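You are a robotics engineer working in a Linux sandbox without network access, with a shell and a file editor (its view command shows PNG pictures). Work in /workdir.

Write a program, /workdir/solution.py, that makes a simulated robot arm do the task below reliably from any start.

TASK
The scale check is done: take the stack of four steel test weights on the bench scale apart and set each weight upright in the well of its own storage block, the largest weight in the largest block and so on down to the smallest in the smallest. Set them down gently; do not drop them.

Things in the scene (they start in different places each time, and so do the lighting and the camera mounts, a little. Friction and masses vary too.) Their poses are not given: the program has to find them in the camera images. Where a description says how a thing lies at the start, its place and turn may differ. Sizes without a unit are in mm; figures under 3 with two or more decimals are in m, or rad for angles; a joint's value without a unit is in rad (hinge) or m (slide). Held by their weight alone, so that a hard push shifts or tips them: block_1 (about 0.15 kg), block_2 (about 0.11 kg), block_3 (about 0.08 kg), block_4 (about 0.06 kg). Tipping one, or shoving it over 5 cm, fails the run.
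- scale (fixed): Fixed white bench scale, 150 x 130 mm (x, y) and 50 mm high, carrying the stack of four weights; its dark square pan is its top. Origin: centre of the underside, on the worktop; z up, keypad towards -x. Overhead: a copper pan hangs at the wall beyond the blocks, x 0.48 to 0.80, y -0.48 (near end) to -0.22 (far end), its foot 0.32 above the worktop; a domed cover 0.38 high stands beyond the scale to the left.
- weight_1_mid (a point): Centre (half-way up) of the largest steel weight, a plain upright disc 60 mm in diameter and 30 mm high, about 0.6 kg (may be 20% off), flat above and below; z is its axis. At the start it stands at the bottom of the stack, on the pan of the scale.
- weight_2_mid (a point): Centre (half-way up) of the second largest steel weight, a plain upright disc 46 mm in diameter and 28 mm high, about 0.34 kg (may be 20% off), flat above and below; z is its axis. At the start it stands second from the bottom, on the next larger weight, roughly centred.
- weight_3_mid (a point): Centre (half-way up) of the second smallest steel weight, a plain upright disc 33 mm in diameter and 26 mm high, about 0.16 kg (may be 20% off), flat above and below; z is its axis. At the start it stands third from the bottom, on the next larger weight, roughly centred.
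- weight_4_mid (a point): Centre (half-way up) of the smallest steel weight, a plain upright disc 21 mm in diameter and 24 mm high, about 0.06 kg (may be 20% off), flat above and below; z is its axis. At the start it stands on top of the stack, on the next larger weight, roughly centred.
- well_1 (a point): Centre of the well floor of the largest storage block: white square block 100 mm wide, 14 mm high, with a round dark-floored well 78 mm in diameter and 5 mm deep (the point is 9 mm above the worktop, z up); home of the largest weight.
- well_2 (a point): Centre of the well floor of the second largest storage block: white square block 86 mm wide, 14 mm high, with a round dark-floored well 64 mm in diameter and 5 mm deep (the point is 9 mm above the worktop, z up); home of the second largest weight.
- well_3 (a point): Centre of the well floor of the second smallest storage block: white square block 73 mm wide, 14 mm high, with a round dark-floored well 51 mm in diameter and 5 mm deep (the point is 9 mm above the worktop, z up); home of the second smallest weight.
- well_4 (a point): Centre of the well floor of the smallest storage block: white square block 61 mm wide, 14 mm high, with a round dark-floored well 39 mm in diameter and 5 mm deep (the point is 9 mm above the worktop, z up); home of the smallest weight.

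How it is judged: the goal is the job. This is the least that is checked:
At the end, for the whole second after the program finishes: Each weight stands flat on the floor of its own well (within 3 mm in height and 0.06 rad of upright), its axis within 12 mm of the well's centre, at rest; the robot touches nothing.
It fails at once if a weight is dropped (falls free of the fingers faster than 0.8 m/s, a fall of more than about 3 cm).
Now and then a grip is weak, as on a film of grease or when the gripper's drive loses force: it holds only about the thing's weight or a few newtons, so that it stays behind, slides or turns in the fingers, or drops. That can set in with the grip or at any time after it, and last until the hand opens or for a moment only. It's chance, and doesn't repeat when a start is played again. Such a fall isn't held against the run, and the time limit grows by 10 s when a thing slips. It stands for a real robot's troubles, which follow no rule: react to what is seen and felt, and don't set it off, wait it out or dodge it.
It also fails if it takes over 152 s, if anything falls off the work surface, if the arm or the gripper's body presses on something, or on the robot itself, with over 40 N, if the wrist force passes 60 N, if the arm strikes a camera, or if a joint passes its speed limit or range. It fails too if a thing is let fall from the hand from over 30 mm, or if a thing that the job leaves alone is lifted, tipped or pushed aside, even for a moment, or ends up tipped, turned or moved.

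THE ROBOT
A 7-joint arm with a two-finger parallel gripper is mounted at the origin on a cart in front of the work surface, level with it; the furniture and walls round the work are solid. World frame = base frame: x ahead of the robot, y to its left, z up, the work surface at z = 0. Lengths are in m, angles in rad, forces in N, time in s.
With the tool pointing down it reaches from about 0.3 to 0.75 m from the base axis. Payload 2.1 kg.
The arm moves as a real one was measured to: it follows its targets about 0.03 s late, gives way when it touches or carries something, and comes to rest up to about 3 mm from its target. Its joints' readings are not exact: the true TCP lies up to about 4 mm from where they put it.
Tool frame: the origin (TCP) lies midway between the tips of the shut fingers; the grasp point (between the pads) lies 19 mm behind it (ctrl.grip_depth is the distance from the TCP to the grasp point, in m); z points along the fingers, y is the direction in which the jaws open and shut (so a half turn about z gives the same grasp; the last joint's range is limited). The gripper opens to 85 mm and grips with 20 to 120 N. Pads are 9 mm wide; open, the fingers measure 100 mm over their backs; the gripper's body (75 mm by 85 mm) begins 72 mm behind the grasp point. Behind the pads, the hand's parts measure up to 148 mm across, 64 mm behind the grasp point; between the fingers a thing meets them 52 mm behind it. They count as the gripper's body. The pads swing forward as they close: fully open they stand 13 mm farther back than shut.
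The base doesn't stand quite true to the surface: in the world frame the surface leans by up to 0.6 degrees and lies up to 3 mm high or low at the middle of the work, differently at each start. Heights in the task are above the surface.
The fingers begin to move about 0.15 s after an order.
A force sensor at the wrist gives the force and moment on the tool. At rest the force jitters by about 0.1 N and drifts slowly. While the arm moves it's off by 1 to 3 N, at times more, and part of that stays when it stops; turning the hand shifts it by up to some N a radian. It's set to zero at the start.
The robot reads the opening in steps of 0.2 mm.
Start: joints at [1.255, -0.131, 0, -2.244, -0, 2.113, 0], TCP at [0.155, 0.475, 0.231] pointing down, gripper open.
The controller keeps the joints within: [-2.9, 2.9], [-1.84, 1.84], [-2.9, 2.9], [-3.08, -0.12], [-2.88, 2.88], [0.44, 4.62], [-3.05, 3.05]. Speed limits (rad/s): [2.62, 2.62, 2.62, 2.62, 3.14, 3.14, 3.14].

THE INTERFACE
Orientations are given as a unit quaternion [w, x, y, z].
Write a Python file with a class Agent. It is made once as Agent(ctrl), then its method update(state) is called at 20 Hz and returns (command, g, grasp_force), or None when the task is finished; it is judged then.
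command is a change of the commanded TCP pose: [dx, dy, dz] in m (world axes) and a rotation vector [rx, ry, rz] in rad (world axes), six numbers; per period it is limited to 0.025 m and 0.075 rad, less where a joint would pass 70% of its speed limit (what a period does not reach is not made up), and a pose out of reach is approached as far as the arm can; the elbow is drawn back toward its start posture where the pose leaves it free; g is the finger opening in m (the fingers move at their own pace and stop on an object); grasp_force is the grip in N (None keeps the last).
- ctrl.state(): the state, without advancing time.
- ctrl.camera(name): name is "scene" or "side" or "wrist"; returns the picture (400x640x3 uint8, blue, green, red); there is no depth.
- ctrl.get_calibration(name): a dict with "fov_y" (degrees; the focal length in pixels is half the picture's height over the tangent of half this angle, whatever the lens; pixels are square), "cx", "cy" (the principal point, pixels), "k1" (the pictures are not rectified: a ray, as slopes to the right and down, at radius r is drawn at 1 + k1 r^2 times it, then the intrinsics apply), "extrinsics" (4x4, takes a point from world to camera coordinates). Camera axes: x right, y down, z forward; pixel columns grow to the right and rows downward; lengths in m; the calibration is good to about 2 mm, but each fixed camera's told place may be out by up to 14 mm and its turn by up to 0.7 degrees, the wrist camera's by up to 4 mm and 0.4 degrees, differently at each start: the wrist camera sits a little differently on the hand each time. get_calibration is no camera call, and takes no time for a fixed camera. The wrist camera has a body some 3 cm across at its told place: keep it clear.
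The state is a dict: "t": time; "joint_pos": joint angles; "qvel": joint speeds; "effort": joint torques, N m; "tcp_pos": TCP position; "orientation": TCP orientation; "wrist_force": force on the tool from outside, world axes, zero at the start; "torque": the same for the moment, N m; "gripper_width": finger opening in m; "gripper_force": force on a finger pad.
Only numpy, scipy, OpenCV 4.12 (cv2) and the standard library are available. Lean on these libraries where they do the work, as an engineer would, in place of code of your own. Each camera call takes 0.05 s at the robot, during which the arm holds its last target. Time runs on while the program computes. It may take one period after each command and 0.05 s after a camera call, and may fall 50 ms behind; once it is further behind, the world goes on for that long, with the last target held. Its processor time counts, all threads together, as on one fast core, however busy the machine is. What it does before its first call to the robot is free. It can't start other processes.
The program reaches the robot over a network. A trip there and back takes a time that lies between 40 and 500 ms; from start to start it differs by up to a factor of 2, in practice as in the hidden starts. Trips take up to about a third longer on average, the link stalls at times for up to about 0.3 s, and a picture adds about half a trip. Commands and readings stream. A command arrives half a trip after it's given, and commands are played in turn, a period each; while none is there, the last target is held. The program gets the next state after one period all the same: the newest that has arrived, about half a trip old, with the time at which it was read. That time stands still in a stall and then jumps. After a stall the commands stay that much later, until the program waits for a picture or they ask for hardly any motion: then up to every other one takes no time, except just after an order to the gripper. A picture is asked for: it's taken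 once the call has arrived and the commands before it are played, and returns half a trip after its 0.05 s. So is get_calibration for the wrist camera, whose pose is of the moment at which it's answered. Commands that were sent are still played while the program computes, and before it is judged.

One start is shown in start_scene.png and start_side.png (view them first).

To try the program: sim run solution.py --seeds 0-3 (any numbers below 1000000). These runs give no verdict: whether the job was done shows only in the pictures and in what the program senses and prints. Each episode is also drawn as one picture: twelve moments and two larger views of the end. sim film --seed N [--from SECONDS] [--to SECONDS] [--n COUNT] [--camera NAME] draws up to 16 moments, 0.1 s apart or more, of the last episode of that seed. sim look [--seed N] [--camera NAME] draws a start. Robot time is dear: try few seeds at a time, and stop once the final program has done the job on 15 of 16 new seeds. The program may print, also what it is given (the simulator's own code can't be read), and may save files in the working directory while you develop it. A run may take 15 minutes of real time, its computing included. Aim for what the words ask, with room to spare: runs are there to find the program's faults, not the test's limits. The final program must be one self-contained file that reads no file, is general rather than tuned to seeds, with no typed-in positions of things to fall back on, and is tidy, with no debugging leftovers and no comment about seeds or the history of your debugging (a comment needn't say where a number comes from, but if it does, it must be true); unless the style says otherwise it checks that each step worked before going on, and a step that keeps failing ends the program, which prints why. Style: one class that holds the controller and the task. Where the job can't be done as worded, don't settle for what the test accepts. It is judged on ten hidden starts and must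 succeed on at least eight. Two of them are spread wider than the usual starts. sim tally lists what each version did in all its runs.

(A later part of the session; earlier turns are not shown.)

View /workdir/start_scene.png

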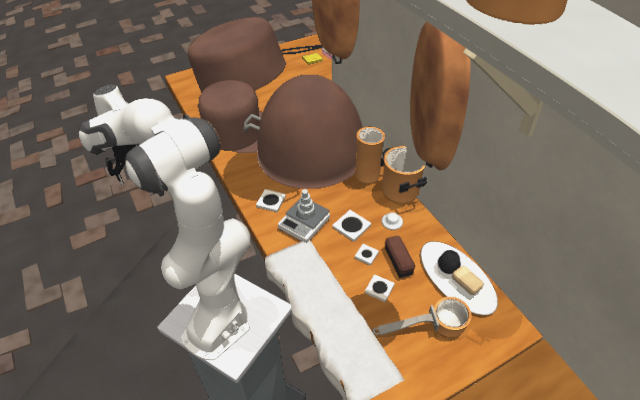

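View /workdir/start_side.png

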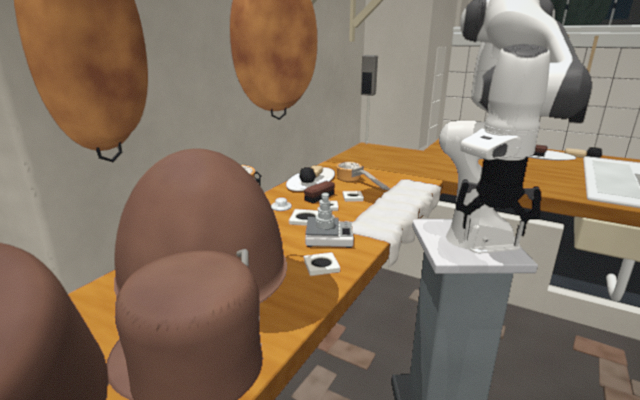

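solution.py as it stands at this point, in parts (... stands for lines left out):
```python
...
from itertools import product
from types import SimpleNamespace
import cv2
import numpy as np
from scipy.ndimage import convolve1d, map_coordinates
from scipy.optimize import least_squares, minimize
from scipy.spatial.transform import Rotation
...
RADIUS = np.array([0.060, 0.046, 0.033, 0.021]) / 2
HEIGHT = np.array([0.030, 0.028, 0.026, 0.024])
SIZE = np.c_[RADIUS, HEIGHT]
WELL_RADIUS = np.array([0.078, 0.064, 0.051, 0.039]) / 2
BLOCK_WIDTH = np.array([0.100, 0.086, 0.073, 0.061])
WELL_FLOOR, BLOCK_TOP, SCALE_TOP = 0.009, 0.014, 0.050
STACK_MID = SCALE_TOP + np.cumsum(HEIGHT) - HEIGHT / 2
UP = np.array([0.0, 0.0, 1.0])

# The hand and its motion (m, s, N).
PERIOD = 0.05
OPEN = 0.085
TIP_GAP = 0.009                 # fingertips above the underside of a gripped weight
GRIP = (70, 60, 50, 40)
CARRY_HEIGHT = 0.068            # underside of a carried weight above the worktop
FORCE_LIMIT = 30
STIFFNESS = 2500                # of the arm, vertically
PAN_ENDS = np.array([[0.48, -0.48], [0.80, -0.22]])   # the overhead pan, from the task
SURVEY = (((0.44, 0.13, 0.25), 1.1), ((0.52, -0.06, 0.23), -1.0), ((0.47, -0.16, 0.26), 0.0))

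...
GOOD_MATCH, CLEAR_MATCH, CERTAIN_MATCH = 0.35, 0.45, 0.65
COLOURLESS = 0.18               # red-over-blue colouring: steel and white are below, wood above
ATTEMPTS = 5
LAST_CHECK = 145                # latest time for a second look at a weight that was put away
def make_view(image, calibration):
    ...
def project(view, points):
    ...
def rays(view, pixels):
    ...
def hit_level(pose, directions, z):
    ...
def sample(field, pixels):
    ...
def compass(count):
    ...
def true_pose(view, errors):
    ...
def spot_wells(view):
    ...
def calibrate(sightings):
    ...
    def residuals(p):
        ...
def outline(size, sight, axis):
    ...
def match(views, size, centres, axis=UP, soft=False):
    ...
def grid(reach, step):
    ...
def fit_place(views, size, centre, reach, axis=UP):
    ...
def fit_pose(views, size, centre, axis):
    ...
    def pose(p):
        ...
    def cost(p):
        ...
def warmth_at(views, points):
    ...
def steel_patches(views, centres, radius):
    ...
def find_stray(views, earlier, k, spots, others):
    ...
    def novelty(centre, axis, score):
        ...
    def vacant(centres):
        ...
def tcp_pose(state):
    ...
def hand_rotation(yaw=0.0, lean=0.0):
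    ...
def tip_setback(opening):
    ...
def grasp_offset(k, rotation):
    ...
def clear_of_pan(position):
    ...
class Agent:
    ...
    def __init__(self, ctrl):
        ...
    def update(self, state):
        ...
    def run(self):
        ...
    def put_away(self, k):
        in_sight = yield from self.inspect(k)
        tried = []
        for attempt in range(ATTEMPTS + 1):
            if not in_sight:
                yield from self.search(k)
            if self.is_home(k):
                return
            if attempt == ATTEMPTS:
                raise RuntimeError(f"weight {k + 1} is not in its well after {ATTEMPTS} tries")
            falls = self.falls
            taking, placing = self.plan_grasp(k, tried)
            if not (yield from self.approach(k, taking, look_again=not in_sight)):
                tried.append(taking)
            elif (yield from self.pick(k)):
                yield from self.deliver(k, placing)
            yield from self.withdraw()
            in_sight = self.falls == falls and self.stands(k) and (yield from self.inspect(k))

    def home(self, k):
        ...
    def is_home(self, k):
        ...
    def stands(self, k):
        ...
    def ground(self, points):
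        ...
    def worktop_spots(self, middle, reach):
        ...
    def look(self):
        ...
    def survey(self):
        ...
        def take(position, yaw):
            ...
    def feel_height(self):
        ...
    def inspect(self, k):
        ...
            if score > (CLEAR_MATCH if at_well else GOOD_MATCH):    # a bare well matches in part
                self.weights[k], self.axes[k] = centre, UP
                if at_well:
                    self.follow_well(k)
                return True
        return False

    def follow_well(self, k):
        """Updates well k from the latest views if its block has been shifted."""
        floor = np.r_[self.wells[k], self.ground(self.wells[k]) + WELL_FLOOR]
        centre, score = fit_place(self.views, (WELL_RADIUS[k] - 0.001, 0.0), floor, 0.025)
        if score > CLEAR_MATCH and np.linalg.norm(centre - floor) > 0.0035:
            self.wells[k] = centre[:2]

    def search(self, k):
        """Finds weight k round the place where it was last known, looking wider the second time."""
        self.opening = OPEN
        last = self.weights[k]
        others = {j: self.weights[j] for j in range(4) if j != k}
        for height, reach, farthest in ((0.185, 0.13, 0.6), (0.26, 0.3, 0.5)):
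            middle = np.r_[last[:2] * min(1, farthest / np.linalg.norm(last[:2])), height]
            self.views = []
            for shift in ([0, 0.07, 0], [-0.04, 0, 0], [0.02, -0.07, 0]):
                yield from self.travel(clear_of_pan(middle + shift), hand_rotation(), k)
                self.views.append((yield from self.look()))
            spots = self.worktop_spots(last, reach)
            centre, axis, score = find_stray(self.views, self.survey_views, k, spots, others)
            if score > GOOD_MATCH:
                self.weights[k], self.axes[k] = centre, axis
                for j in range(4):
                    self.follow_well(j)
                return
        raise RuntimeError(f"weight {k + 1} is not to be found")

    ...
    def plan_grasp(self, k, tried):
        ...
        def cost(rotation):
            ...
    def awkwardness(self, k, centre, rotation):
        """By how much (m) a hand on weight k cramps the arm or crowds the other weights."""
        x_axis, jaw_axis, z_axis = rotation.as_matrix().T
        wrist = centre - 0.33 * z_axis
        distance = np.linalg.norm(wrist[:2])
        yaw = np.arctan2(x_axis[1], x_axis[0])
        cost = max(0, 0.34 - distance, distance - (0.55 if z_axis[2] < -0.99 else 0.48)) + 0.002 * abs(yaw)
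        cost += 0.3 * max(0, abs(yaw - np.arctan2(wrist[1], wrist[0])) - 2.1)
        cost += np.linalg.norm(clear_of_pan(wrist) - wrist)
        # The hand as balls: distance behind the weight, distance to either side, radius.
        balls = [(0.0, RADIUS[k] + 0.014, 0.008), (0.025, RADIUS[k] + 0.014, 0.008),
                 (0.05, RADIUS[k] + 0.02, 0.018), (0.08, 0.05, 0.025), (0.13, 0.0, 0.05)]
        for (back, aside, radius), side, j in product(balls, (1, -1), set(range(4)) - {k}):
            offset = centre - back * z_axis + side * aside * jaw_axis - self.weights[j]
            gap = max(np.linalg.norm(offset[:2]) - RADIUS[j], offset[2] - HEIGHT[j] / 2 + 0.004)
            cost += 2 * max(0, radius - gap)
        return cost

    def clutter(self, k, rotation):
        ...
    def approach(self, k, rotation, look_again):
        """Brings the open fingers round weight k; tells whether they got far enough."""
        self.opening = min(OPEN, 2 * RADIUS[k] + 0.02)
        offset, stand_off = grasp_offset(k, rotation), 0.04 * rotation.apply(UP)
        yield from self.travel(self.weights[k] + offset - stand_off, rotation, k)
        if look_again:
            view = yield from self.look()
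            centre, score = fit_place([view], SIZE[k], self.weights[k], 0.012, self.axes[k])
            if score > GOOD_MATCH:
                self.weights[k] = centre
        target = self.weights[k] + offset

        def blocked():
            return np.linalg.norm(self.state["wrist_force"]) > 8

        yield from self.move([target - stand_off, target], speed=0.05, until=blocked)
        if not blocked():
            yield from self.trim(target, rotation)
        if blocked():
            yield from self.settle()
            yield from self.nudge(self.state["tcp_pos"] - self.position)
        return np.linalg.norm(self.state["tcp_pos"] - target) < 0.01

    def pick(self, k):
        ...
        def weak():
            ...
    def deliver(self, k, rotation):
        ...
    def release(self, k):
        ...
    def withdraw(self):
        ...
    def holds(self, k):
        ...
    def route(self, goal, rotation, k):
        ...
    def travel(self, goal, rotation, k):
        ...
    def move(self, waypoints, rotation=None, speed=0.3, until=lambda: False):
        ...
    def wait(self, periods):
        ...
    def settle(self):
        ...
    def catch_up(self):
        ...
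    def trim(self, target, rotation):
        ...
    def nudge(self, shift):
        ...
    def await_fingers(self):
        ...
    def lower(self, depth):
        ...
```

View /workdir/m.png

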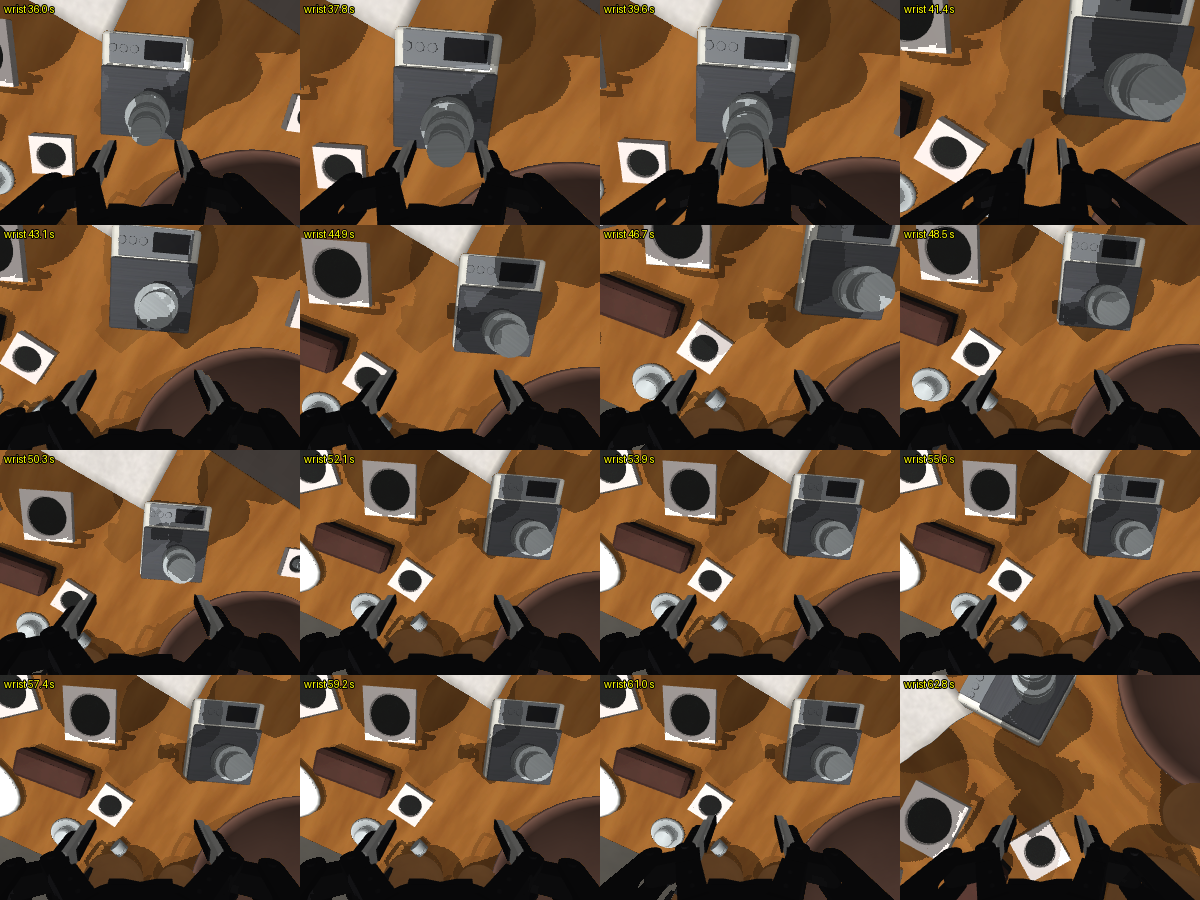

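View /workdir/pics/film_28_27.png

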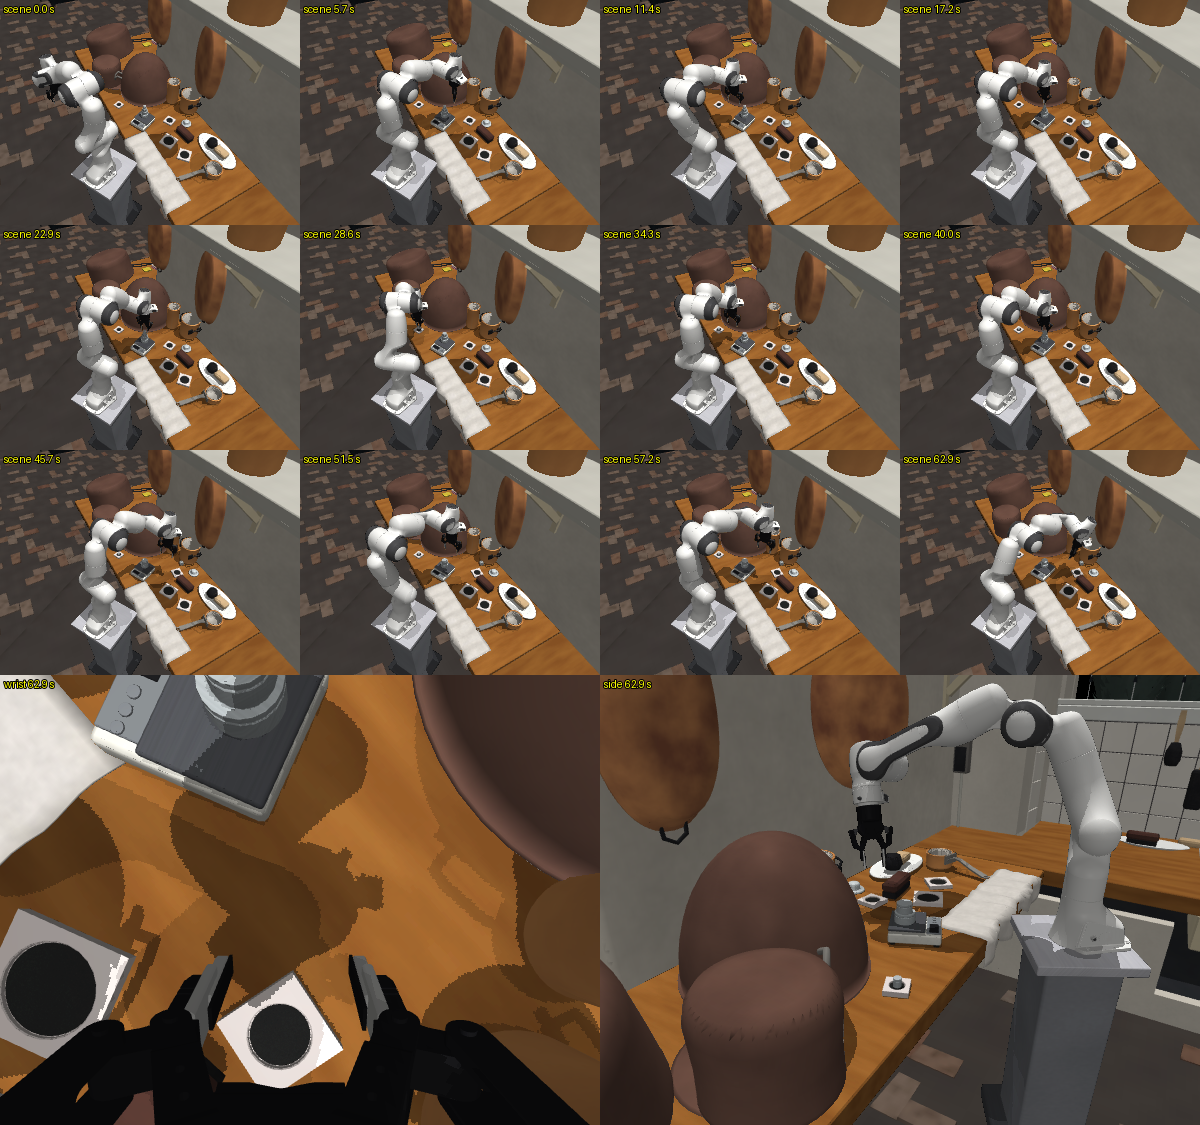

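```bash
cd /workdir; python3 - <<'E'
s=open('solution.py').read()
def rep(a,b):
    global s
    assert s.count(a)==1,(a,s.count(a)); s=s.replace(a,b)
rep('''            taking, placing = self.plan_grasp(k, tried)
''','''            taking, placing = self.plan_grasp(k, tried)
            wrist = self.weights[k] - HAND_LENGTH * taking.apply(UP)
            if np.linalg.norm(clear_of_pan(wrist) - wrist) > (0.09 if self.stands(k) else 0.02):
                raise RuntimeError(f"weight {k + 1} cannot be taken without striking the overhead pan")
''')
rep("centre - 0.33 * z_axis","centre - HAND_LENGTH * z_axis")
rep("OPEN = 0.085\n","OPEN = 0.085\nHAND_LENGTH = 0.33              # from the TCP to about the wrist\n")
rep('''            in_sight = self.falls == falls and self.stands(k) and (yield from self.inspect(k))
''','''            check = self.inspect if self.stands(k) else self.glance
            in_sight = self.falls == falls and (yield from check(k))
''')
rep('''            view = yield from self.look()
            centre, score = fit_place([view], SIZE[k], self.weights[k], 0.012, self.axes[k])
            if score > GOOD_MATCH:
                self.weights[k] = centre
''','''            yield from self.glance(k)
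''')
rep('''    def follow_well(''','''    def glance(self, k):
        """Looks at weight k from where the hand is; if it is seen, updates its centre."""
        view = yield from self.look()
        centre, score = fit_place([view], SIZE[k], self.weights[k], 0.012, self.axes[k])
        if score > GOOD_MATCH:
            self.weights[k] = centre
        return score > GOOD_MATCH

    def follow_well(''')
rep('''                for j in range(4):
                    self.follow_well(j)
''','''                self.follow_empty_wells()
''')
rep('"""Updates well k from the latest views if its block has been shifted."""','"""Updates well k, with its weight in it, from the latest view if its block has shifted."""')
rep('''    def search(self''','''    def follow_empty_wells(self):
        """Updates the empty wells from the latest views if a fall has shifted their blocks."""
        sightings = [spot_wells(view) for view in self.views]
        for k in range(4):
            centres = [wells[k][0][:2] for wells in sightings if k in wells]
            if centres and 0.004 < np.linalg.norm(np.median(centres, axis=0) - self.wells[k]) < 0.05:
                self.wells[k] = np.median(centres, axis=0)

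    def search(self''')
rep('''            if self.is_home(k):
                return
''','''            if self.is_home(k):
                offset = 1000 * np.linalg.norm(self.weights[k, :2] - self.wells[k])
                print(f"Weight {k + 1} stands in its well, {offset:.1f} mm off centre.")
                return
''')
open('solution.py','w').write(s)
E
cat solution.py; cat solution.py devtail.py droptail.py > drop.py; sim run drop.py --seeds 31-32 > o.txt
```

```bash
cd /workdir; grep -v "cal \|insp . True\|pick . True\|lower\|printed" o.txt; sed -n 300,480p solution.py
```

```text
"""Takes a stack of four test weights apart and sets each in the well of its own block.

The wrist camera surveys the worktop; the wells serve as targets to calibrate its mount and the
plane of the worktop. Weights are found by matching the outline of a cylinder to image edges.
The task is a generator that yields one command per control period.
"""
from itertools import product
from types import SimpleNamespace

import cv2
import numpy as np
from scipy.ndimage import convolve1d, map_coordinates
from scipy.optimize import least_squares, minimize
from scipy.spatial.transform import Rotation

cv2.setNumThreads(1)

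# The things, largest first (m).
RADIUS = np.array([0.060, 0.046, 0.033, 0.021]) / 2
HEIGHT = np.array([0.030, 0.028, 0.026, 0.024])
SIZE = np.c_[RADIUS, HEIGHT]
WELL_RADIUS = np.array([0.078, 0.064, 0.051, 0.039]) / 2
BLOCK_WIDTH = np.array([0.100, 0.086, 0.073, 0.061])
WELL_FLOOR, BLOCK_TOP, SCALE_TOP = 0.009, 0.014, 0.050
STACK_MID = SCALE_TOP + np.cumsum(HEIGHT) - HEIGHT / 2
UP = np.array([0.0, 0.0, 1.0])

# The hand and its motion (m, s, N).
PERIOD = 0.05
OPEN = 0.085
HAND_LENGTH = 0.33              # from the TCP to about the wrist
TIP_GAP = 0.009                 # fingertips above the underside of a gripped weight
GRIP = (70, 60, 50, 40)
CARRY_HEIGHT = 0.068            # underside of a carried weight above the worktop
FORCE_LIMIT = 30
STIFFNESS = 2500                # of the arm, vertically
PAN_ENDS = np.array([[0.48, -0.48], [0.80, -0.22]])   # the overhead pan, from the task
SURVEY = (((0.44, 0.13, 0.25), 1.1), ((0.52, -0.06, 0.23), -1.0), ((0.47, -0.16, 0.26), 0.0))

# Scores for an outline, roughly the share of it that lies on edges.
GOOD_MATCH, CLEAR_MATCH, CERTAIN_MATCH = 0.35, 0.45, 0.65
COLOURLESS = 0.18               # red-over-blue colouring: steel and white are below, wood above

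ATTEMPTS = 5
LAST_CHECK = 145                # latest time for a second look at a weight that was put away


# ---------------------------------------------------------------- camera geometry

def make_view(image, calibration):
    """A picture with its camera model and the per-pixel features used for matching."""
    focal = image.shape[0] / 2 / np.tan(np.radians(calibration["fov_y"]) / 2)
    pose = np.linalg.inv(calibration["extrinsics"])
    smooth = cv2.GaussianBlur(image.astype(np.float32), (0, 0), 0.8)
    log = np.log(smooth + 30)
    gx, gy = (cv2.Scharr(log, -1, *order, scale=1 / 32) for order in ((1, 0), (0, 1)))
    mean = np.full((1, 3), 1 / 3)
    xx, yy, xy = (cv2.transform(a, mean) for a in (gx * gx, gy * gy, gx * gy))
    # Edge direction as a doubled angle, so that faint and strong edges of either sign count alike.
    edges = np.dstack([xx - yy, 2 * xy]) / (cv2.dilate(xx + yy, None) + 0.012 ** 2)[..., None]
    blue, _, red = cv2.split(smooth)
    return SimpleNamespace(
        told_pose=pose, pose=pose, focal=focal, k1=calibration["k1"],
        centre=np.array([calibration["cx"], calibration["cy"]]),
        grey=cv2.transform(smooth, mean), warmth=(red - blue) / (red + blue + 10),
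        edges=edges, soft_edges=cv2.GaussianBlur(edges, (0, 0), 1.2))


def project(view, points):
    local = (points - view.pose[:3, 3]) @ view.pose[:3, :3]
    slopes = local[..., :2] / local[..., 2:]
    bend = 1 + view.k1 * (slopes[..., :1] ** 2 + slopes[..., 1:] ** 2)
    return slopes * bend * view.focal + view.centre


def rays(view, pixels):
    """Directions, in the camera frame, of the given pixels."""
    matrix = np.array([[view.focal, 0, view.centre[0]], [0, view.focal, view.centre[1]], [0, 0, 1]])
    slopes = cv2.undistortPoints(np.asarray(pixels, float).reshape(-1, 1, 2), matrix,
                                 np.array([view.k1, 0, 0, 0]))[:, 0]
    return np.c_[slopes, np.ones(len(slopes))]


def hit_level(pose, directions, z):
    """The x, y at which camera rays meet the level z."""
    world = directions @ pose[:3, :3].T
    return pose[:2, 3] + world[:, :2] * (z - pose[2, 3]) / world[:, 2:]


def sample(field, pixels):
    """Values of an image at a rows x columns x 2 array of pixels; zero outside the picture."""
    return cv2.remap(field, pixels.astype(np.float32), None, cv2.INTER_LINEAR)


def compass(count):
    angles = np.arange(count) * 2 * np.pi / count
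    return np.c_[np.cos(angles), np.sin(angles), np.zeros(count)]


def true_pose(view, errors):
    """The wrist camera's pose, given its mount's shift and turn and the hand's lean about the TCP."""
    mount, lean = np.eye(4), np.eye(4)
    mount[:3, 3], mount[:3, :3] = errors[:3], cv2.Rodrigues(errors[3:6])[0]
    lean[:3, :3] = cv2.Rodrigues(np.r_[errors[6:], 0.0])[0]
    lean[:3, 3] = view.tcp - lean[:3, :3] @ view.tcp
    return lean @ view.told_pose @ mount


# ---------------------------------------------------------------- wells

def spot_wells(view):
    """The wells that show whole in a view, as {index: (centre, rays to the floor's edge)}."""
    level = (WELL_FLOOR + BLOCK_TOP) / 2
    around = compass(48)
    best = {}
    for threshold in (30, 42, 56, 72, 90, 110, 135, 165):
        contours, _ = cv2.findContours((view.grey < threshold).astype(np.uint8),
                                       cv2.RETR_LIST, cv2.CHAIN_APPROX_NONE)
        for contour in contours:
            if not 20 < len(contour) < 600:
                continue
            xy = hit_level(view.pose, rays(view, contour), level)
            centre = np.r_[cv2.fitEllipse(np.float32(xy * 1000))[0], level * 1000] / 1000
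            radii = np.linalg.norm(xy - centre[:2], axis=1)
            pixel = np.linalg.norm(centre - view.pose[:3, 3]) / view.focal
            misfits = np.abs(WELL_RADIUS - radii.mean() - 0.0007 - pixel / 2)
            k = int(misfits.argmin())
            if misfits[k] > 0.0025 or radii.std() > 0.0008 + pixel / 4:
                continue
            spans = np.array([0.6 * WELL_RADIUS[k], WELL_RADIUS[k] + 0.006, 0.78 * BLOCK_WIDTH[k]])
            rings = project(view, centre + spans[:, None, None] * around)
            (floor, top, _), (_, top_warmth, beyond) = sample(view.grey, rings), sample(view.warmth, rings)
            white_top = np.mean((top > 1.4 * floor) & (top_warmth < COLOURLESS))
            if white_top < 0.9 or np.mean(beyond > COLOURLESS) < 0.35:
                continue
            if k not in best or misfits[k] + radii.std() < best[k][0]:
                best[k] = (misfits[k] + radii.std(), centre)
    wells = {}
    for k, (_, centre) in best.items():
        spans = WELL_RADIUS[k] + np.linspace(-0.006, 0.004, 81)
        pixels = project(view, centre + spans[:, None, None] * around)
        profile = cv2.GaussianBlur(np.sqrt(sample(view.grey, pixels)), (1, 15), 0)
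        # The first clear rise outwards is the floor's edge; a second one is the rim.
        rise = np.diff(profile, axis=0)
        first = ((rise[:-1] > 0.45 * rise.max(axis=0)) & (rise[:-1] > rise[1:])).argmax(axis=0)
        wells[k] = (centre, rays(view, pixels[first, np.arange(len(around))]))
    return wells


def calibrate(sightings):
    """Fits the errors of the camera's pose, the worktop's plane and the wells to the wells' edges.

    sightings: (well index, view, rough centre, edge rays).
    Returns the pose errors, the plane (z = plane . [x, y, 1]), the wells' x, y and the misfit.
    """
    spread = np.array([0.002] * 3 + [0.004] * 5 + [0.007, 0.007, 0.006, 0.0005])
    rough = [np.median([s[2][:2] for s in sightings if s[0] == k], axis=0) for k in range(4)]
    sightings = [s for s in sightings if np.linalg.norm(s[2][:2] - rough[s[0]]) < 0.025]

    def residuals(p):
        errors, plane, swell, wells = p[:8], p[8:11], p[11], p[12:].reshape(4, 2)
        out = [p[:12] / spread * 0.001]
        for k, view, _, edge in sightings:
            pose, ground = true_pose(view, errors), plane @ np.r_[wells[k], 1]
            # The dark patch ends at the floor's edge, or at the rim where that hides it.
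            reach = [np.linalg.norm(hit_level(pose, edge, ground + z) - wells[k], axis=1)
                     for z in (WELL_FLOOR, BLOCK_TOP)]
            out.append(np.maximum(*reach) - WELL_RADIUS[k] - swell)
        return np.concatenate(out)

    fit = least_squares(residuals, np.r_[np.zeros(12), np.ravel(rough)], loss="soft_l1",
                        f_scale=0.001, x_scale=0.003, max_nfev=15)
    return fit.x[:8], fit.x[8:11], fit.x[12:].reshape(4, 2), np.median(np.abs(fit.fun[12:]))


# ---------------------------------------------------------------- weights

def outline(size, sight, axis):
    """Points and tangents of the visible edges of a cylinder; sight leads from it to the eye."""
    radius, height = size
    first = np.cross(axis, [1.0, 0, 0] if abs(axis[2]) > 0.5 else UP)
    first /= np.linalg.norm(first)
    second = np.cross(axis, first)
    circle = compass(28)[:, :2]
    radial, tangential = circle @ [first, second], circle @ [second, -first]
    points, tangents = [], []
    for end in (axis, -axis):
        seen = (radial @ sight > radius) | (end @ sight > height / 2)
        points.append(end * height / 2 + radius * radial[seen])
        tangents.append(tangential[seen])
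    flank = np.cross(axis, sight) / np.linalg.norm(sight)
    slant = np.linalg.norm(flank)
    count = int(round(4 * slant * height / radius))
    for i in range(count):
        points.append(((i + 0.5) / count - 0.5) * height * axis + np.outer([1, -1], flank) * radius / slant)
        tangents.append([axis, axis])
    return np.vstack(points), np.vstack(tangents)


def match(views, size, centres, axis=UP, soft=False):
    """How well a cylinder's outline lies on edges, for each of some centres near each other."""
    middle = centres.mean(axis=0)
    total = np.zeros(len(centres))
    for view in views:
        points, tangents = outline(size, view.pose[:3, 3] - middle, axis)
        along = project(view, middle + points + 1e-4 * tangents) - project(view, middle + points)
        angle = 2 * np.arctan2(along[:, 0], -along[:, 1])
        found = sample(view.soft_edges if soft else view.edges, project(view, centres[:, None] + points))
        total += (found[..., 0] @ np.cos(angle) + found[..., 1] @ np.sin(angle)) / len(points)
    return total / len(views)


def grid(reach, step):
    ticks = np.arange(-round(reach / step), round(reach / step) + 1) * step
    return np.stack(np.meshgrid(ticks, ticks, [0.0]), axis=-1).reshape(-1, 3)


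def fit_place(views, size, centre, reach, axis=UP):
    """The best centre for a cylinder at a known level and with a known axis, and its score."""
    centres = centre + grid(reach, 0.001)
    centres = centres[match(views, size, centres, axis, soft=True).argmax()] + grid(0.0015, 0.0003)
    scores = match(views, size, centres, axis)
    return centres[scores.argmax()], scores.max()


def fit_pose(views, size, centre, axis):
    """The best centre and axis for a cylinder near the given ones, and their score."""
    across = np.linalg.svd(axis[None])[2][1:]

    def pose(p):
        tipped = axis + p[3:] @ across
        return centre + p[:3], tipped / np.linalg.norm(tipped)

    def cost(p):
        middle, direction = pose(p)
        return -match(views, size, middle[None], direction)[0]

    simplex = np.vstack([np.zeros(5), np.diag([0.0015, 0.0015, 0.004, 0.12, 0.12])])
    fit = minimize(cost, simplex[0], method="Nelder-Mead", options={"initial_simplex": simplex, "maxfev": 120})
    return (*pose(fit.x), -fit.fun)


def warmth_at(views, points):
    """Red-over-blue colouring of the points in each view; zero outside the picture."""
    pixels = [project(view, points)[:, ::-1].T for view in views]
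    return np.array([map_coordinates(view.warmth, at, order=0) for view, at in zip(views, pixels)])


def steel_patches(views, centres, radius):
    """The centres about which all views show no colour, in groups of neighbours."""
    for offset in 0.5 * radius * compass(4):
        centres = centres[warmth_at(views, centres + offset).max(axis=0) < COLOURLESS]
    cells = np.floor(centres[:, :2] / 0.06) @ [1000, 1]
    return [centres[cells == cell] for cell in np.unique(cells)]


def find_stray(views, earlier, k, spots, others):
    """Looks for weight k, standing or lying, over spots of the worktop and on the other weights.

    What the earlier views show as well is discounted. others: {index: centre}.
    Returns centre, axis and score.
    """
    def novelty(centre, axis, score):
        return score - max(0.0, match(earlier, SIZE[k], centre[None], axis)[0] - 0.1)

    def vacant(centres):
        free = np.ones(len(centres), bool)
        for j, other in others.items():
            free &= ((np.linalg.norm(centres[:, :2] - other[:2], axis=1) > RADIUS[j] + 0.006)
                     | (centres[:, 2] > other[2] + HEIGHT[j] / 2 + 0.006))
        return centres[free]

    fits = []
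    for j, other in others.items():
        centre, score = fit_place(views, SIZE[k], other + UP * (HEIGHT[j] + HEIGHT[k]) / 2, RADIUS[j])
        fits.append((centre, UP, score))
    standing = [UP], HEIGHT[k] / 2 + np.linspace(0, SCALE_TOP, 6)
    lying = compass(20)[:10], RADIUS[k] + np.array([0, WELL_FLOOR + 0.002, SCALE_TOP - 0.002])
    for axes, levels in (standing, lying):
        if max(fit[2] for fit in fits) > CERTAIN_MATCH:
            break
        hits = []
        for level in levels:
            for patch, axis in product(steel_patches(views, vacant(spots + UP * level), RADIUS[k]), axes):
                scores = match(views, SIZE[k], patch, axis, soft=True)
                centre = patch[scores.argmax()]
                if scores.max() > 0.1:
                    hits.append((novelty(centre, axis, scores.max()), centre, axis))
        for _, centre, axis in sorted(hits, key=lambda hit: -hit[0])[:5]:
            centre, axis, score = fit_pose(views, SIZE[k], centre, axis)
            fits.append((centre, axis, novelty(centre, axis, score)))
    return max(fits, key=lambda fit: fit[2])


# ---------------------------------------------------------------- the hand

def tcp_pose(state):
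    return np.array(state["tcp_pos"]), Rotation.from_quat(np.roll(state["orientation"], -1))


def hand_rotation(yaw=0.0, lean=0.0):
    """The hand pointing down; lean tips its wrist towards the direction yaw."""
    return Rotation.from_euler("xyz", [np.pi, lean, yaw])


def tip_setback(opening):
    """How far behind the TCP the fingertips stand; they swing on an arc."""
    return 0.013 * (opening / OPEN) ** 2.4


def grasp_offset(k, rotation):
    """From the centre of weight k to the TCP of a hand that holds it."""
    return rotation.apply(UP) * (HEIGHT[k] / 2 - TIP_GAP + tip_setback(2 * RADIUS[k]))


def clear_of_pan(position):
    """The nearest TCP position at which the wrist keeps away from the overhead pan."""
    along = (PAN_ENDS[1] - PAN_ENDS[0]) / np.linalg.norm(PAN_ENDS[1] - PAN_ENDS[0])
    away = np.array([-along[1], along[0], 0.0])
    needed = np.interp(position[2], [0.09, 0.14], [0.1, 0.18])
    return position + away * max(0.0, needed - (position[:2] - PAN_ENDS[0]) @ away[:2])
< truncated lines 322-496 >
...e hand is; if it is seen, updates its centre."""
        view = yield from self.look()
        centre, score = fit_place([view], SIZE[k], self.weights[k], 0.012, self.axes[k])
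        if score > GOOD_MATCH:
            self.weights[k] = centre
        return score > GOOD_MATCH

    def follow_well(self, k):
        """Updates well k, with its weight in it, from the latest view if its block has shifted."""
        floor = np.r_[self.wells[k], self.ground(self.wells[k]) + WELL_FLOOR]
        centre, score = fit_place(self.views, (WELL_RADIUS[k] - 0.001, 0.0), floor, 0.025)
        if score > CLEAR_MATCH and np.linalg.norm(centre - floor) > 0.0035:
            self.wells[k] = centre[:2]

    def follow_empty_wells(self):
        """Updates the empty wells from the latest views if a fall has shifted their blocks."""
        sightings = [spot_wells(view) for view in self.views]
        for k in range(4):
            centres = [wells[k][0][:2] for wells in sightings if k in wells]
            if centres and 0.004 < np.linalg.norm(np.median(centres, axis=0) - self.wells[k]) < 0.05:
                self.wells[k] = np.median(centres, axis=0)

    def search(self, k):
        """Finds weight k round the place where it was last known, looking wider the second time."""
        self.opening = OPEN
        last = self.weights[k]
        others = {j: self.weights[j] for j in range(4) if j != k}
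        for height, reach, farthest in ((0.185, 0.13, 0.6), (0.26, 0.3, 0.5)):
            middle = np.r_[last[:2] * min(1, farthest / np.linalg.norm(last[:2])), height]
            self.views = []
            for shift in ([0, 0.07, 0], [-0.04, 0, 0], [0.02, -0.07, 0]):
                yield from self.travel(clear_of_pan(middle + shift), hand_rotation(), k)
                self.views.append((yield from self.look()))
            spots = self.worktop_spots(last, reach)
            centre, axis, score = find_stray(self.views, self.survey_views, k, spots, others)
            if score > GOOD_MATCH:
                self.weights[k], self.axes[k] = centre, axis
                self.follow_empty_wells()
                return
        raise RuntimeError(f"weight {k + 1} is not to be found")

    # ------------------------------------------------------------ choosing a grasp

    def plan_grasp(self, k, tried):
        """Hand rotations for taking weight k and for setting it down.

        A lying weight is taken with the hand leaning one way and set down with it leaning the other.
        """
        def cost(rotation):
            repeats = sum((rotation * old.inv()).magnitude() < 0.5 for old in tried)
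            return (self.awkwardness(k, self.weights[k], rotation) + self.clutter(k, rotation)
                    + 0.03 * repeats)

        if self.stands(k):
            return min((hand_rotation(yaw) for yaw in np.linspace(-1.5, 1.5, 13)), key=cost), hand_rotation()
        along = np.arctan2(self.axes[k, 1], self.axes[k, 0])
        plans = []
        for side in (1, -1):
            choices = [hand_rotation(yaw, -side * 0.87) for yaw in np.linspace(-3, 3, 31)]
            costs = [self.awkwardness(k, self.home(k), choice) for choice in choices]
            for yaw, lean in product((along, along + np.pi), (0.7, 0.5, 0.3)):
                taking = hand_rotation(yaw, side * lean)
                plans.append((cost(taking) + min(costs) - 0.04 * lean, taking, choices[np.argmin(costs)]))
        return min(plans, key=lambda plan: plan[0])[1:]

    def awkwardness(self, k, centre, rotation):
        """By how much (m) a hand on weight k cramps the arm or crowds the other weights."""
        x_axis, jaw_axis, z_axis = rotation.as_matrix().T
        wrist = centre - HAND_LENGTH * z_axis
        distance = np.linalg.norm(wrist[:2])
        yaw = np.arctan2(x_axis[1], x_axis[0])
        cost = max(0, 0.34 - distance, distance - (0.55 if z_axis[2] < -0.99 else 0.48)) + 0.002 * abs(yaw)
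        cost += 0.3 * max(0, abs(yaw - np.arctan2(wrist[1], wrist[0])) - 2.1)
        cost += np.linalg.norm(clear_of_pan(wrist) - wrist)
        # The hand as balls: distance behind the weight, distance to either side, radius.
        balls = [(0.0, RADIUS[k] + 0.014, 0.008), (0.025, RADIUS[k] + 0.014, 0.008),
                 (0.05, RADIUS[k] + 0.02, 0.018), (0.08, 0.05, 0.025), (0.13, 0.0, 0.05)]
        for (back, aside, radius), side, j in product(balls, (1, -1), set(range(4)) - {k}):
            offset = centre - back * z_axis + side * aside * jaw_axis - self.weights[j]
            gap = max(np.linalg.norm(offset[:2]) - RADIUS[j], offset[2] - HEIGHT[j] / 2 + 0.004)
            cost += 2 * max(0, radius - gap)
        return cost

    def clutter(self, k, rotation):
        """A cost for a weight on the worktop: the fingers should come in over bare wood."""
        centre = self.weights[k]
        if centre[2] - self.ground(centre) > SCALE_TOP:
            return 0.0
        _, jaw_axis, z_axis = rotation.as_matrix().T
        points = np.array([centre + side * (RADIUS[k] + aside) * jaw_axis - back * z_axis for side, aside, back
                           in product((1, -1), (0.008, 0.016, 0.024), (0.0, 0.02, 0.04))])
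        wood = 0.8 * np.percentile(self.views[0].warmth[::8, ::8], 85)
        return 0.05 * np.mean(warmth_at(self.views, points).max(axis=0) < wood)

    # ------------------------------------------------------------ handling a weight

    def approach(self, k, rotation, look_again):
        """Brings the open fingers round weight k; tells whether they got far enough."""
        self.opening = min(OPEN, 2 * RADIUS[k] + 0.02)
        offset, stand_off = grasp_offset(k, rotation), 0.04 * rotation.apply(UP)
        yield from self.travel(self.weights[k] + offset - stand_off, rotation, k)
        if look_again:
            yield from self.glance(k)
        target = self.weights[k] + offset

        def blocked():
            return np.linalg.norm(self.state["wrist_force"]) > 8

        yield from self.move([target - stand_off, target], speed=0.05, until=blocked)
        if not blocked():
            yield from self.trim(target, rotation)
        if blocked():
            yield from self.settle()
            yield from self.nudge(self.state["tcp_pos"] - self.position)
        return np.linalg.norm(self.state["tcp_pos"] - target) < 0.01

    def pick(self, k):
        """Grips weight k and lifts it; tells whether it came along in a firm grip."""
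        def weak():
            across = -0.007 < self.state["gripper_width"] - 2 * RADIUS[k] < 0.001    # the pads give
            return self.state["gripper_force"] < 0.7 * GRIP[k] or not across

        self.opening, self.grip = 2 * RADIUS[k] - 0.012, GRIP[k]
        yield from self.await_fingers()
        rest = self.position
        if not weak():
            yield from self.move([rest + UP * 0.018], speed=0.04, until=weak)
        if not weak():
            return True
        print(f"The grip on weight {k + 1} is weak; taking it anew.")
        yield from self.settle()
        if self.holds(k) and self.position[2] > rest[2] + 0.002:
            yield from self.lower(self.position[2] - rest[2] + 0.001)
        yield from self.release(k)
        return False

    def deliver(self, k, rotation):
        """Carries weight k to its well and sets it down; notes where it is likely to be."""
        upright = abs((rotation * self.rotation.inv()).apply(self.axes[k])[2])
        extra = HEIGHT[k] / 2 * (upright - 1) + RADIUS[k] * np.sqrt(max(0, 1 - upright ** 2))
        above = self.home(k) + grasp_offset(k, rotation) + UP * (extra + 0.018)
        for waypoints, turned in self.route(above, rotation, k):
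            if self.holds(k):
                yield from self.move(waypoints, turned, speed=0.18, until=lambda: not self.holds(k))
        if self.holds(k):
            yield from self.trim(above, rotation)
        if not self.holds(k):
            print(f"Weight {k + 1} slipped out of the fingers.")
            self.weights[k] = self.state["tcp_pos"]
            self.falls += 1
            return
        touch = yield from self.lower(0.032)
        if touch is None and self.holds(k):
            raise RuntimeError(f"weight {k + 1} met no floor in its well")
        yield from self.release(k)
        self.weights[k], self.axes[k] = self.home(k), UP

    def release(self, k):
        self.opening = min(OPEN, 2 * RADIUS[k] + 0.02)
        yield from self.await_fingers()

    def withdraw(self):
        yield from self.move([self.position - 0.04 * self.rotation.apply(UP)], speed=0.15)

    def holds(self, k):
        """Whether the fingers, told to close on weight k, are kept apart."""
        return self.opening < 2 * RADIUS[k] and self.state["gripper_width"] > self.opening + 0.002

    # ------------------------------------------------------------ motion

    def route(self, goal, rotation, k):
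        """Legs (waypoints, final rotation) to the goal, low but over all things other than weight k."""
        start = self.position
        length = np.linalg.norm(goal[:2] - start[:2])
        turning = (rotation * self.rotation.inv()).magnitude() > 0.1
        if length < 0.03 and not turning:
            return [([goal], rotation)]
        line = np.linspace(start, goal, int(length / 0.005) + 2)
        hang = RADIUS[k] + 0.01 if turning else TIP_GAP
        floor = self.ground(line) + CARRY_HEIGHT + hang
        line[:, 2] = floor if self.holds(k) else np.maximum(floor, line[:, 2])
        # An open or turning hand is wider, and a fast one rounds the corners more.
        berth, headroom = (0.09, 0.013) if self.holds(k) and not turning else (0.16, 0.02)
        for j in set(range(4)) - {k}:
            near = np.linalg.norm(line[:, :2] - self.weights[j, :2], axis=1) < berth
            line[near, 2] = np.maximum(line[near, 2], self.weights[j, 2] + HEIGHT[j] / 2 + headroom + hang)
        line = [point if point[2] < 0.11 else clear_of_pan(point) for point in line]
        beside = any(np.linalg.norm(goal[:2] - other[:2]) < 0.09 and other[2] > goal[2] - 0.02
                     for other in np.delete(self.weights, k, axis=0))
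        end = line[-1] if beside and not self.holds(k) else goal
        if turning:
            return [(line[:1], self.rotation), (line, rotation), ([end], rotation)]
        return [([*line, end], rotation)]

    def travel(self, goal, rotation, k):
        for waypoints, turned in self.route(goal, rotation, k):
            yield from self.move(waypoints, turned)

    def move(self, waypoints, rotation=None, speed=0.3, until=lambda: False):
        """Follows the waypoints with smoothed corners; brakes early once until() is true."""
        points = np.vstack([self.position, *waypoints])
        distance = np.r_[0, np.cumsum(np.linalg.norm(np.diff(points, axis=0), axis=1))]
        # Turning by yaw and lean keeps the last joint from going the wrong way round.
        first, last = ((r * hand_rotation().inv()).as_euler("xyz")
                       for r in (self.rotation, self.rotation if rotation is None else rotation))
        turning_time = np.abs(last - first) @ [1.0, 1.0, 0.85]
        count = int(max(distance[-1] / speed, turning_time) / PERIOD) + 1
        share = np.linspace(0, 1, count + 1)
        path = np.column_stack([*(np.interp(share * distance[-1], distance, column) for column in points.T),
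                                first + np.outer(share, last - first)])
        window = np.hanning(15)[1:-1]
        path = convolve1d(np.pad(path, ((5, 6), (0, 0)), "edge"), window / window.sum(), axis=0, mode="nearest")
        turns = Rotation.concatenate([self.rotation, Rotation.from_euler("xyz", path[:, 3:]) * hand_rotation()])
        steps = np.c_[np.diff(path[:, :3], axis=0, prepend=points[:1]), (turns[1:] * turns[:-1].inv()).as_rotvec()]
        pace = 1.0
        for step in steps:
            force = self.state["wrist_force"]
            if np.linalg.norm(force) > FORCE_LIMIT and force @ step[:3] < 0:
                raise RuntimeError("the hand ran into something")
            if pace < 1 or until():
                pace -= max(0.25, 0.1 * PERIOD / (np.linalg.norm(step[:3]) + 1e-6))
            if pace <= 0:
                return
            yield step * pace

    def wait(self, periods):
        for _ in range(periods):
            yield np.zeros(6)
        while self.stale:
            yield np.zeros(6)

    def settle(self):
        """Returns once all commands are played; the wrist calibration is only answered then."""
        yield from self.wait(3)
        self.ctrl.get_calibration("wrist")
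        yield from self.catch_up()

    def catch_up(self):
        """At rest, adopts the arm's own pose if the controller's limits have cut commands short."""
        yield from self.wait(1)
        position, rotation = tcp_pose(self.state)
        if np.linalg.norm(self.state["wrist_force"]) < 10 and np.abs(self.state["qvel"]).max() < 0.1:
            if np.linalg.norm(position - self.position) > 0.007:
                self.position = position
            if (rotation * self.rotation.inv()).magnitude() > 0.03:
                self.rotation = rotation

    def trim(self, target, rotation):
        """Takes out the offset at which the arm comes to rest."""
        yield from self.settle()
        if np.linalg.norm(target - self.position) > 0.002 or (rotation * self.rotation.inv()).magnitude() > 0.02:
            yield from self.move([target], rotation, speed=0.05)
            yield from self.settle()
        yield from self.nudge(np.clip(target - self.state["tcp_pos"], -0.006, 0.006))

    def nudge(self, shift):
        for _ in range(3):
            yield np.r_[shift / 3, 0, 0, 0]

    def await_fingers(self):
        """Waits until the fingers reach their opening or stand still on something."""
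        yield from self.settle()
        widths = []
        while abs(self.state["gripper_width"] - self.opening) > 0.001 and len(widths) < 60:
            widths.append(self.state["gripper_width"])
            if len(widths) > 5 and np.ptp(widths[-4:]) < 0.0003:
                return
            yield from self.wait(1)

    def lower(self, depth):
        """Creeps down until something bears the hand; returns the TCP height there, or None."""
        forces = []
        for _ in range(6):
            yield from self.wait(1)
            forces.append(self.state["wrist_force"][2])
        free, bottom = np.median(forces), self.position[2] - depth
        while self.position[2] > bottom:
            if self.state["wrist_force"][2] - free > 2.0:
                yield from self.settle()
                if self.state["wrist_force"][2] - free > 2.0:
                    touch, excess = self.state["tcp_pos"][2], max(0.0, self.state["wrist_force"][2] - 0.5)
                    yield from self.nudge(UP * excess / STIFFNESS)
                    return touch
            yield np.r_[-UP * 0.012 * PERIOD * (self.stale < 2), 0, 0, 0]
        return None
```

```text
seed 31: ran (95.31 s, 1.3 s of it while the program computed)
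  peaks (forces smoothed over 0.04 s; joint_speed as a share of its limit): {'wrist_N': 10.55, 'joint_speed': 0.42}
    {'deliver2': 30}
    12.3 survey [ 0.4807 -0.0005  0.0648] None
    Weight 4 stands in its well, 1.3 mm off centre.
    Weight 3 slipped out of the fingers.
    stray 2 (array([ 0.424 , -0.1905,  0.0179]), array([-0.0148, -0.0285,  0.9995]), np.float64(0.8171093400256412)) view 12
    45.3 search [ 0.424  -0.1905  0.0179] None
    The grip on weight 3 is weak; taking it anew.
    50.9 pick 2 False w 0.0523 gf 0 [-0.2 -0.9 -0.1]
    Weight 3 stands in its well, 1.2 mm off centre.
    Weight 2 stands in its well, 2.1 mm off centre.
    Weight 1 stands in its well, 1.7 mm off centre.
    well moved 3 [3.6 0.3]
    Weight 4 stands in its well, 4.2 mm off centre.
    All four weights stand in their wells at 93.9 s.
    log eeab50a0
seed 32: ran (113.47 s, 1.49 s of it while the program computed)
  peaks (forces smoothed over 0.04 s; joint_speed as a share of its limit): {'wrist_N': 12.59, 'joint_speed': 0.42}
    {'deliver2': 30}
    12.7 survey [0.4653 0.0217 0.0687] None
    Weight 4 stands in its well, 0.7 mm off centre.
    Weight 3 slipped out of the fingers.
    stray 2 (array([0.5167, 0.2959, 0.0178]), array([-0.0217, -0.0114,  0.9997]), np.float64(0.829935614759208)) view 12
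    49.2 search [0.5167 0.2959 0.0178] None
    55.1 approach True [3.1416 0.     0.75  ] [ 0.49  0.47  0.03 -2.05 -0.03  2.52 -0.21] [-0.7 -0.3  3.1]
    well moved 2 [5.4 1.7]
    70.7 approach True [ 3.1416  0.     -1.25  ] [ 0.48  0.36 -0.04 -2.22  0.02  2.58  1.67] [0.2 0.5 0. ]
    Weight 3 stands in its well, 0.4 mm off centre.
    Weight 2 stands in its well, 0.3 mm off centre.
    well moved 0 [-0.7  4.3]
    Weight 1 stands in its well, 3.6 mm off centre.
    Weight 4 stands in its well, 0.4 mm off centre.
    All four weights stand in their wells at 112.0 s.
    log eda1a2f8
seed 31 drawn, picture: /workdir/pics/film_30_31.png
seed 32 drawn, picture: /workdir/pics/film_30_32.png
2 run

def hand_rotation(yaw=0.0, lean=0.0):
    """The hand pointing down; lean tips its wrist towards the direction yaw."""
    return Rotation.from_euler("xyz", [np.pi, lean, yaw])


def tip_setback(opening):
    """How far behind the TCP the fingertips stand; they swing on an arc."""
    return 0.013 * (opening / OPEN) ** 2.4


def grasp_offset(k, rotation):
    """From the centre of weight k to the TCP of a hand that holds it."""
    return rotation.apply(UP) * (HEIGHT[k] / 2 - TIP_GAP + tip_setback(2 * RADIUS[k]))


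def clear_of_pan(position):
    """The nearest TCP position at which the wrist keeps away from the overhead pan."""
    along = (PAN_ENDS[1] - PAN_ENDS[0]) / np.linalg.norm(PAN_ENDS[1] - PAN_ENDS[0])
    away = np.array([-along[1], along[0], 0.0])
    needed = np.interp(position[2], [0.09, 0.14], [0.1, 0.18])
    return position + away * max(0.0, needed - (position[:2] - PAN_ENDS[0]) @ away[:2])


class Agent:
    """Holds the controller and the task. A step that cannot be done raises RuntimeError."""

    def __init__(self, ctrl):
        self.ctrl = ctrl
        self.state = None
        self.stale = 0                          # periods since a new state arrived
        self.position = self.rotation = None    # the commanded TCP pose
        self.opening, self.grip = OPEN, GRIP[-1]
        self.errors = np.zeros(8)               # of the wrist camera's pose
        self.plane = np.zeros(3)                # the worktop: z = plane . [x, y, 1]
        self.wells = None                       # x, y of each
        self.weights = None                     # centre of each
        self.axes = np.tile(UP, (4, 1))         # axis of each weight
        self.survey_views, self.views = [], []  # the first views and the latest ones
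        self.falls = 0
        self.task = self.run()

    def update(self, state):
        if self.state is None:
            self.position, self.rotation = tcp_pose(state)
        else:
            self.stale = self.stale + 1 if state["t"] == self.state["t"] else 0
        self.state = state
        try:
            command = next(self.task)
        except StopIteration:
            return None
        except RuntimeError as reason:
            print(f"Stopped at {state['t']:.1f} s: {reason}.")
            return None
        self.position = self.position + command[:3]
        self.rotation = Rotation.from_rotvec(command[3:]) * self.rotation
        return command, self.opening, self.grip

    # ------------------------------------------------------------ the task

    def run(self):
        yield from self.survey()
        yield from self.feel_height()
        checked = {}    # weight -> falls so far when it was seen at home; a fall may disturb it
        while pending := [k for k in (3, 2, 1, 0) if checked.get(k) != self.falls]:
            k = min(pending, key=lambda j: j in checked)
            yield from self.put_away(k)
            checked[k] = self.falls
            if len(checked) == 4 and self.state["t"] > LAST_CHECK:
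                print("Each weight was seen in its well; there is no time left to look again.")
                return
        print(f"All four weights stand in their wells at {self.state['t']:.1f} s.")

    def put_away(self, k):
        in_sight = yield from self.inspect(k)
        tried = []
        for attempt in range(ATTEMPTS + 1):
            if not in_sight:
                yield from self.search(k)
            if self.is_home(k):
                offset = 1000 * np.linalg.norm(self.weights[k, :2] - self.wells[k])
                print(f"Weight {k + 1} stands in its well, {offset:.1f} mm off centre.")
                return
            if attempt == ATTEMPTS:
                raise RuntimeError(f"weight {k + 1} is not in its well after {ATTEMPTS} tries")
            falls = self.falls
            taking, placing = self.plan_grasp(k, tried)
            wrist = self.weights[k] - HAND_LENGTH * taking.apply(UP)
            if np.linalg.norm(clear_of_pan(wrist) - wrist) > (0.09 if self.stands(k) else 0.02):
                raise RuntimeError(f"weight {k + 1} cannot be taken without striking the overhead pan")
            if not (yield from self.approach(k, taking, look_again=not in_sight)):
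                tried.append(taking)
            elif (yield from self.pick(k)):
                yield from self.deliver(k, placing)
            yield from self.withdraw()
            check = self.inspect if self.stands(k) else self.glance
            in_sight = self.falls == falls and (yield from check(k))

    def home(self, k):
        return np.r_[self.wells[k], self.ground(self.wells[k]) + WELL_FLOOR + HEIGHT[k] / 2]

    def is_home(self, k):
        return abs(self.axes[k, 2]) > 0.98 and np.linalg.norm(self.weights[k] - self.home(k)) < 0.007

    def stands(self, k):
        return abs(self.axes[k, 2]) > 0.7

    def ground(self, points):
        return points[..., :2] @ self.plane[:2] + self.plane[2]

    def worktop_spots(self, middle, reach):
        spots = grid(reach, 0.0025) + np.r_[middle[:2], 0]
        spots[:, 2] = self.ground(spots)
        return spots

    # ------------------------------------------------------------ finding things

    def look(self):
        yield from self.wait(5)
        view = make_view(self.ctrl.camera("wrist"), self.ctrl.get_calibration("wrist"))
        yield from self.catch_up()
        view.tcp = self.position
        view.pose = true_pose(view, self.errors)
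        return view

    def survey(self):
        """Finds the wells and the stack, and calibrates the wrist camera."""
        views, sightings = [], []

        def take(position, yaw):
            yield from self.move([position], hand_rotation(yaw))
            views.append((yield from self.look()))
            sightings.extend((k, views[-1], *well) for k, well in spot_wells(views[-1]).items())

        overview = spot_wells(make_view(self.ctrl.camera("scene"), self.ctrl.get_calibration("scene")))
        for position, yaw in SURVEY:
            yield from take(position, yaw)
        for k in range(4):
            seen = [s[2] for s in sightings if s[0] == k]
            if len(seen) < 2 and (seen or k in overview):
                rough = seen[0] if seen else overview[k][0]
                yield from take(clear_of_pan(np.r_[0.93 * rough[:2], 0.2]), 0.0)
            if all(s[0] != k for s in sightings):
                raise RuntimeError(f"the well of block {k + 1} is not to be seen")
        self.errors, self.plane, self.wells, misfit = calibrate(sightings)
        if misfit > 0.002:
            raise RuntimeError("the views of the wells disagree")
        self.survey_views = views = views[:len(SURVEY)]
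        for view in views:
            view.pose = true_pose(view, self.errors)

        tiers = np.outer(STACK_MID - STACK_MID[0], UP)
        spots = self.worktop_spots(self.wells.mean(axis=0), 0.3) + UP * STACK_MID[0]
        patches = steel_patches(views, spots, RADIUS[0])
        if not patches:
            raise RuntimeError("there is no steel to be seen")
        scores = [sum(match(views, SIZE[k], patch + tiers[k], soft=True) for k in range(4))
                  for patch in patches]
        lowest = np.vstack(patches)[np.concatenate(scores).argmax()]
        self.weights = np.array([fit_place(views, SIZE[k], lowest + tiers[k], 0.006)[0] for k in range(4)])

    def feel_height(self):
        """Touches the top of the stack, to tie the camera's heights to the fingertips'."""
        if not (yield from self.inspect(3)):
            raise RuntimeError("the stack is not to be seen")
        top = self.weights[3] + UP * HEIGHT[3] / 2
        self.opening = 0.0
        yield from self.move([top + UP * 0.012])
        yield from self.await_fingers()
        touch = yield from self.lower(0.026)
        if touch is None:
            raise RuntimeError("the top of the stack is not where it was seen")
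        self.plane[2] += touch - top[2]
        self.weights[:, 2] += touch - top[2]
        self.errors[:3] += self.views[0].pose[2, :3] * (touch - top[2])
        for view in self.survey_views:
            view.pose = true_pose(view, self.errors)
        yield from self.move([self.position + UP * 0.012])

    def inspect(self, k):
```

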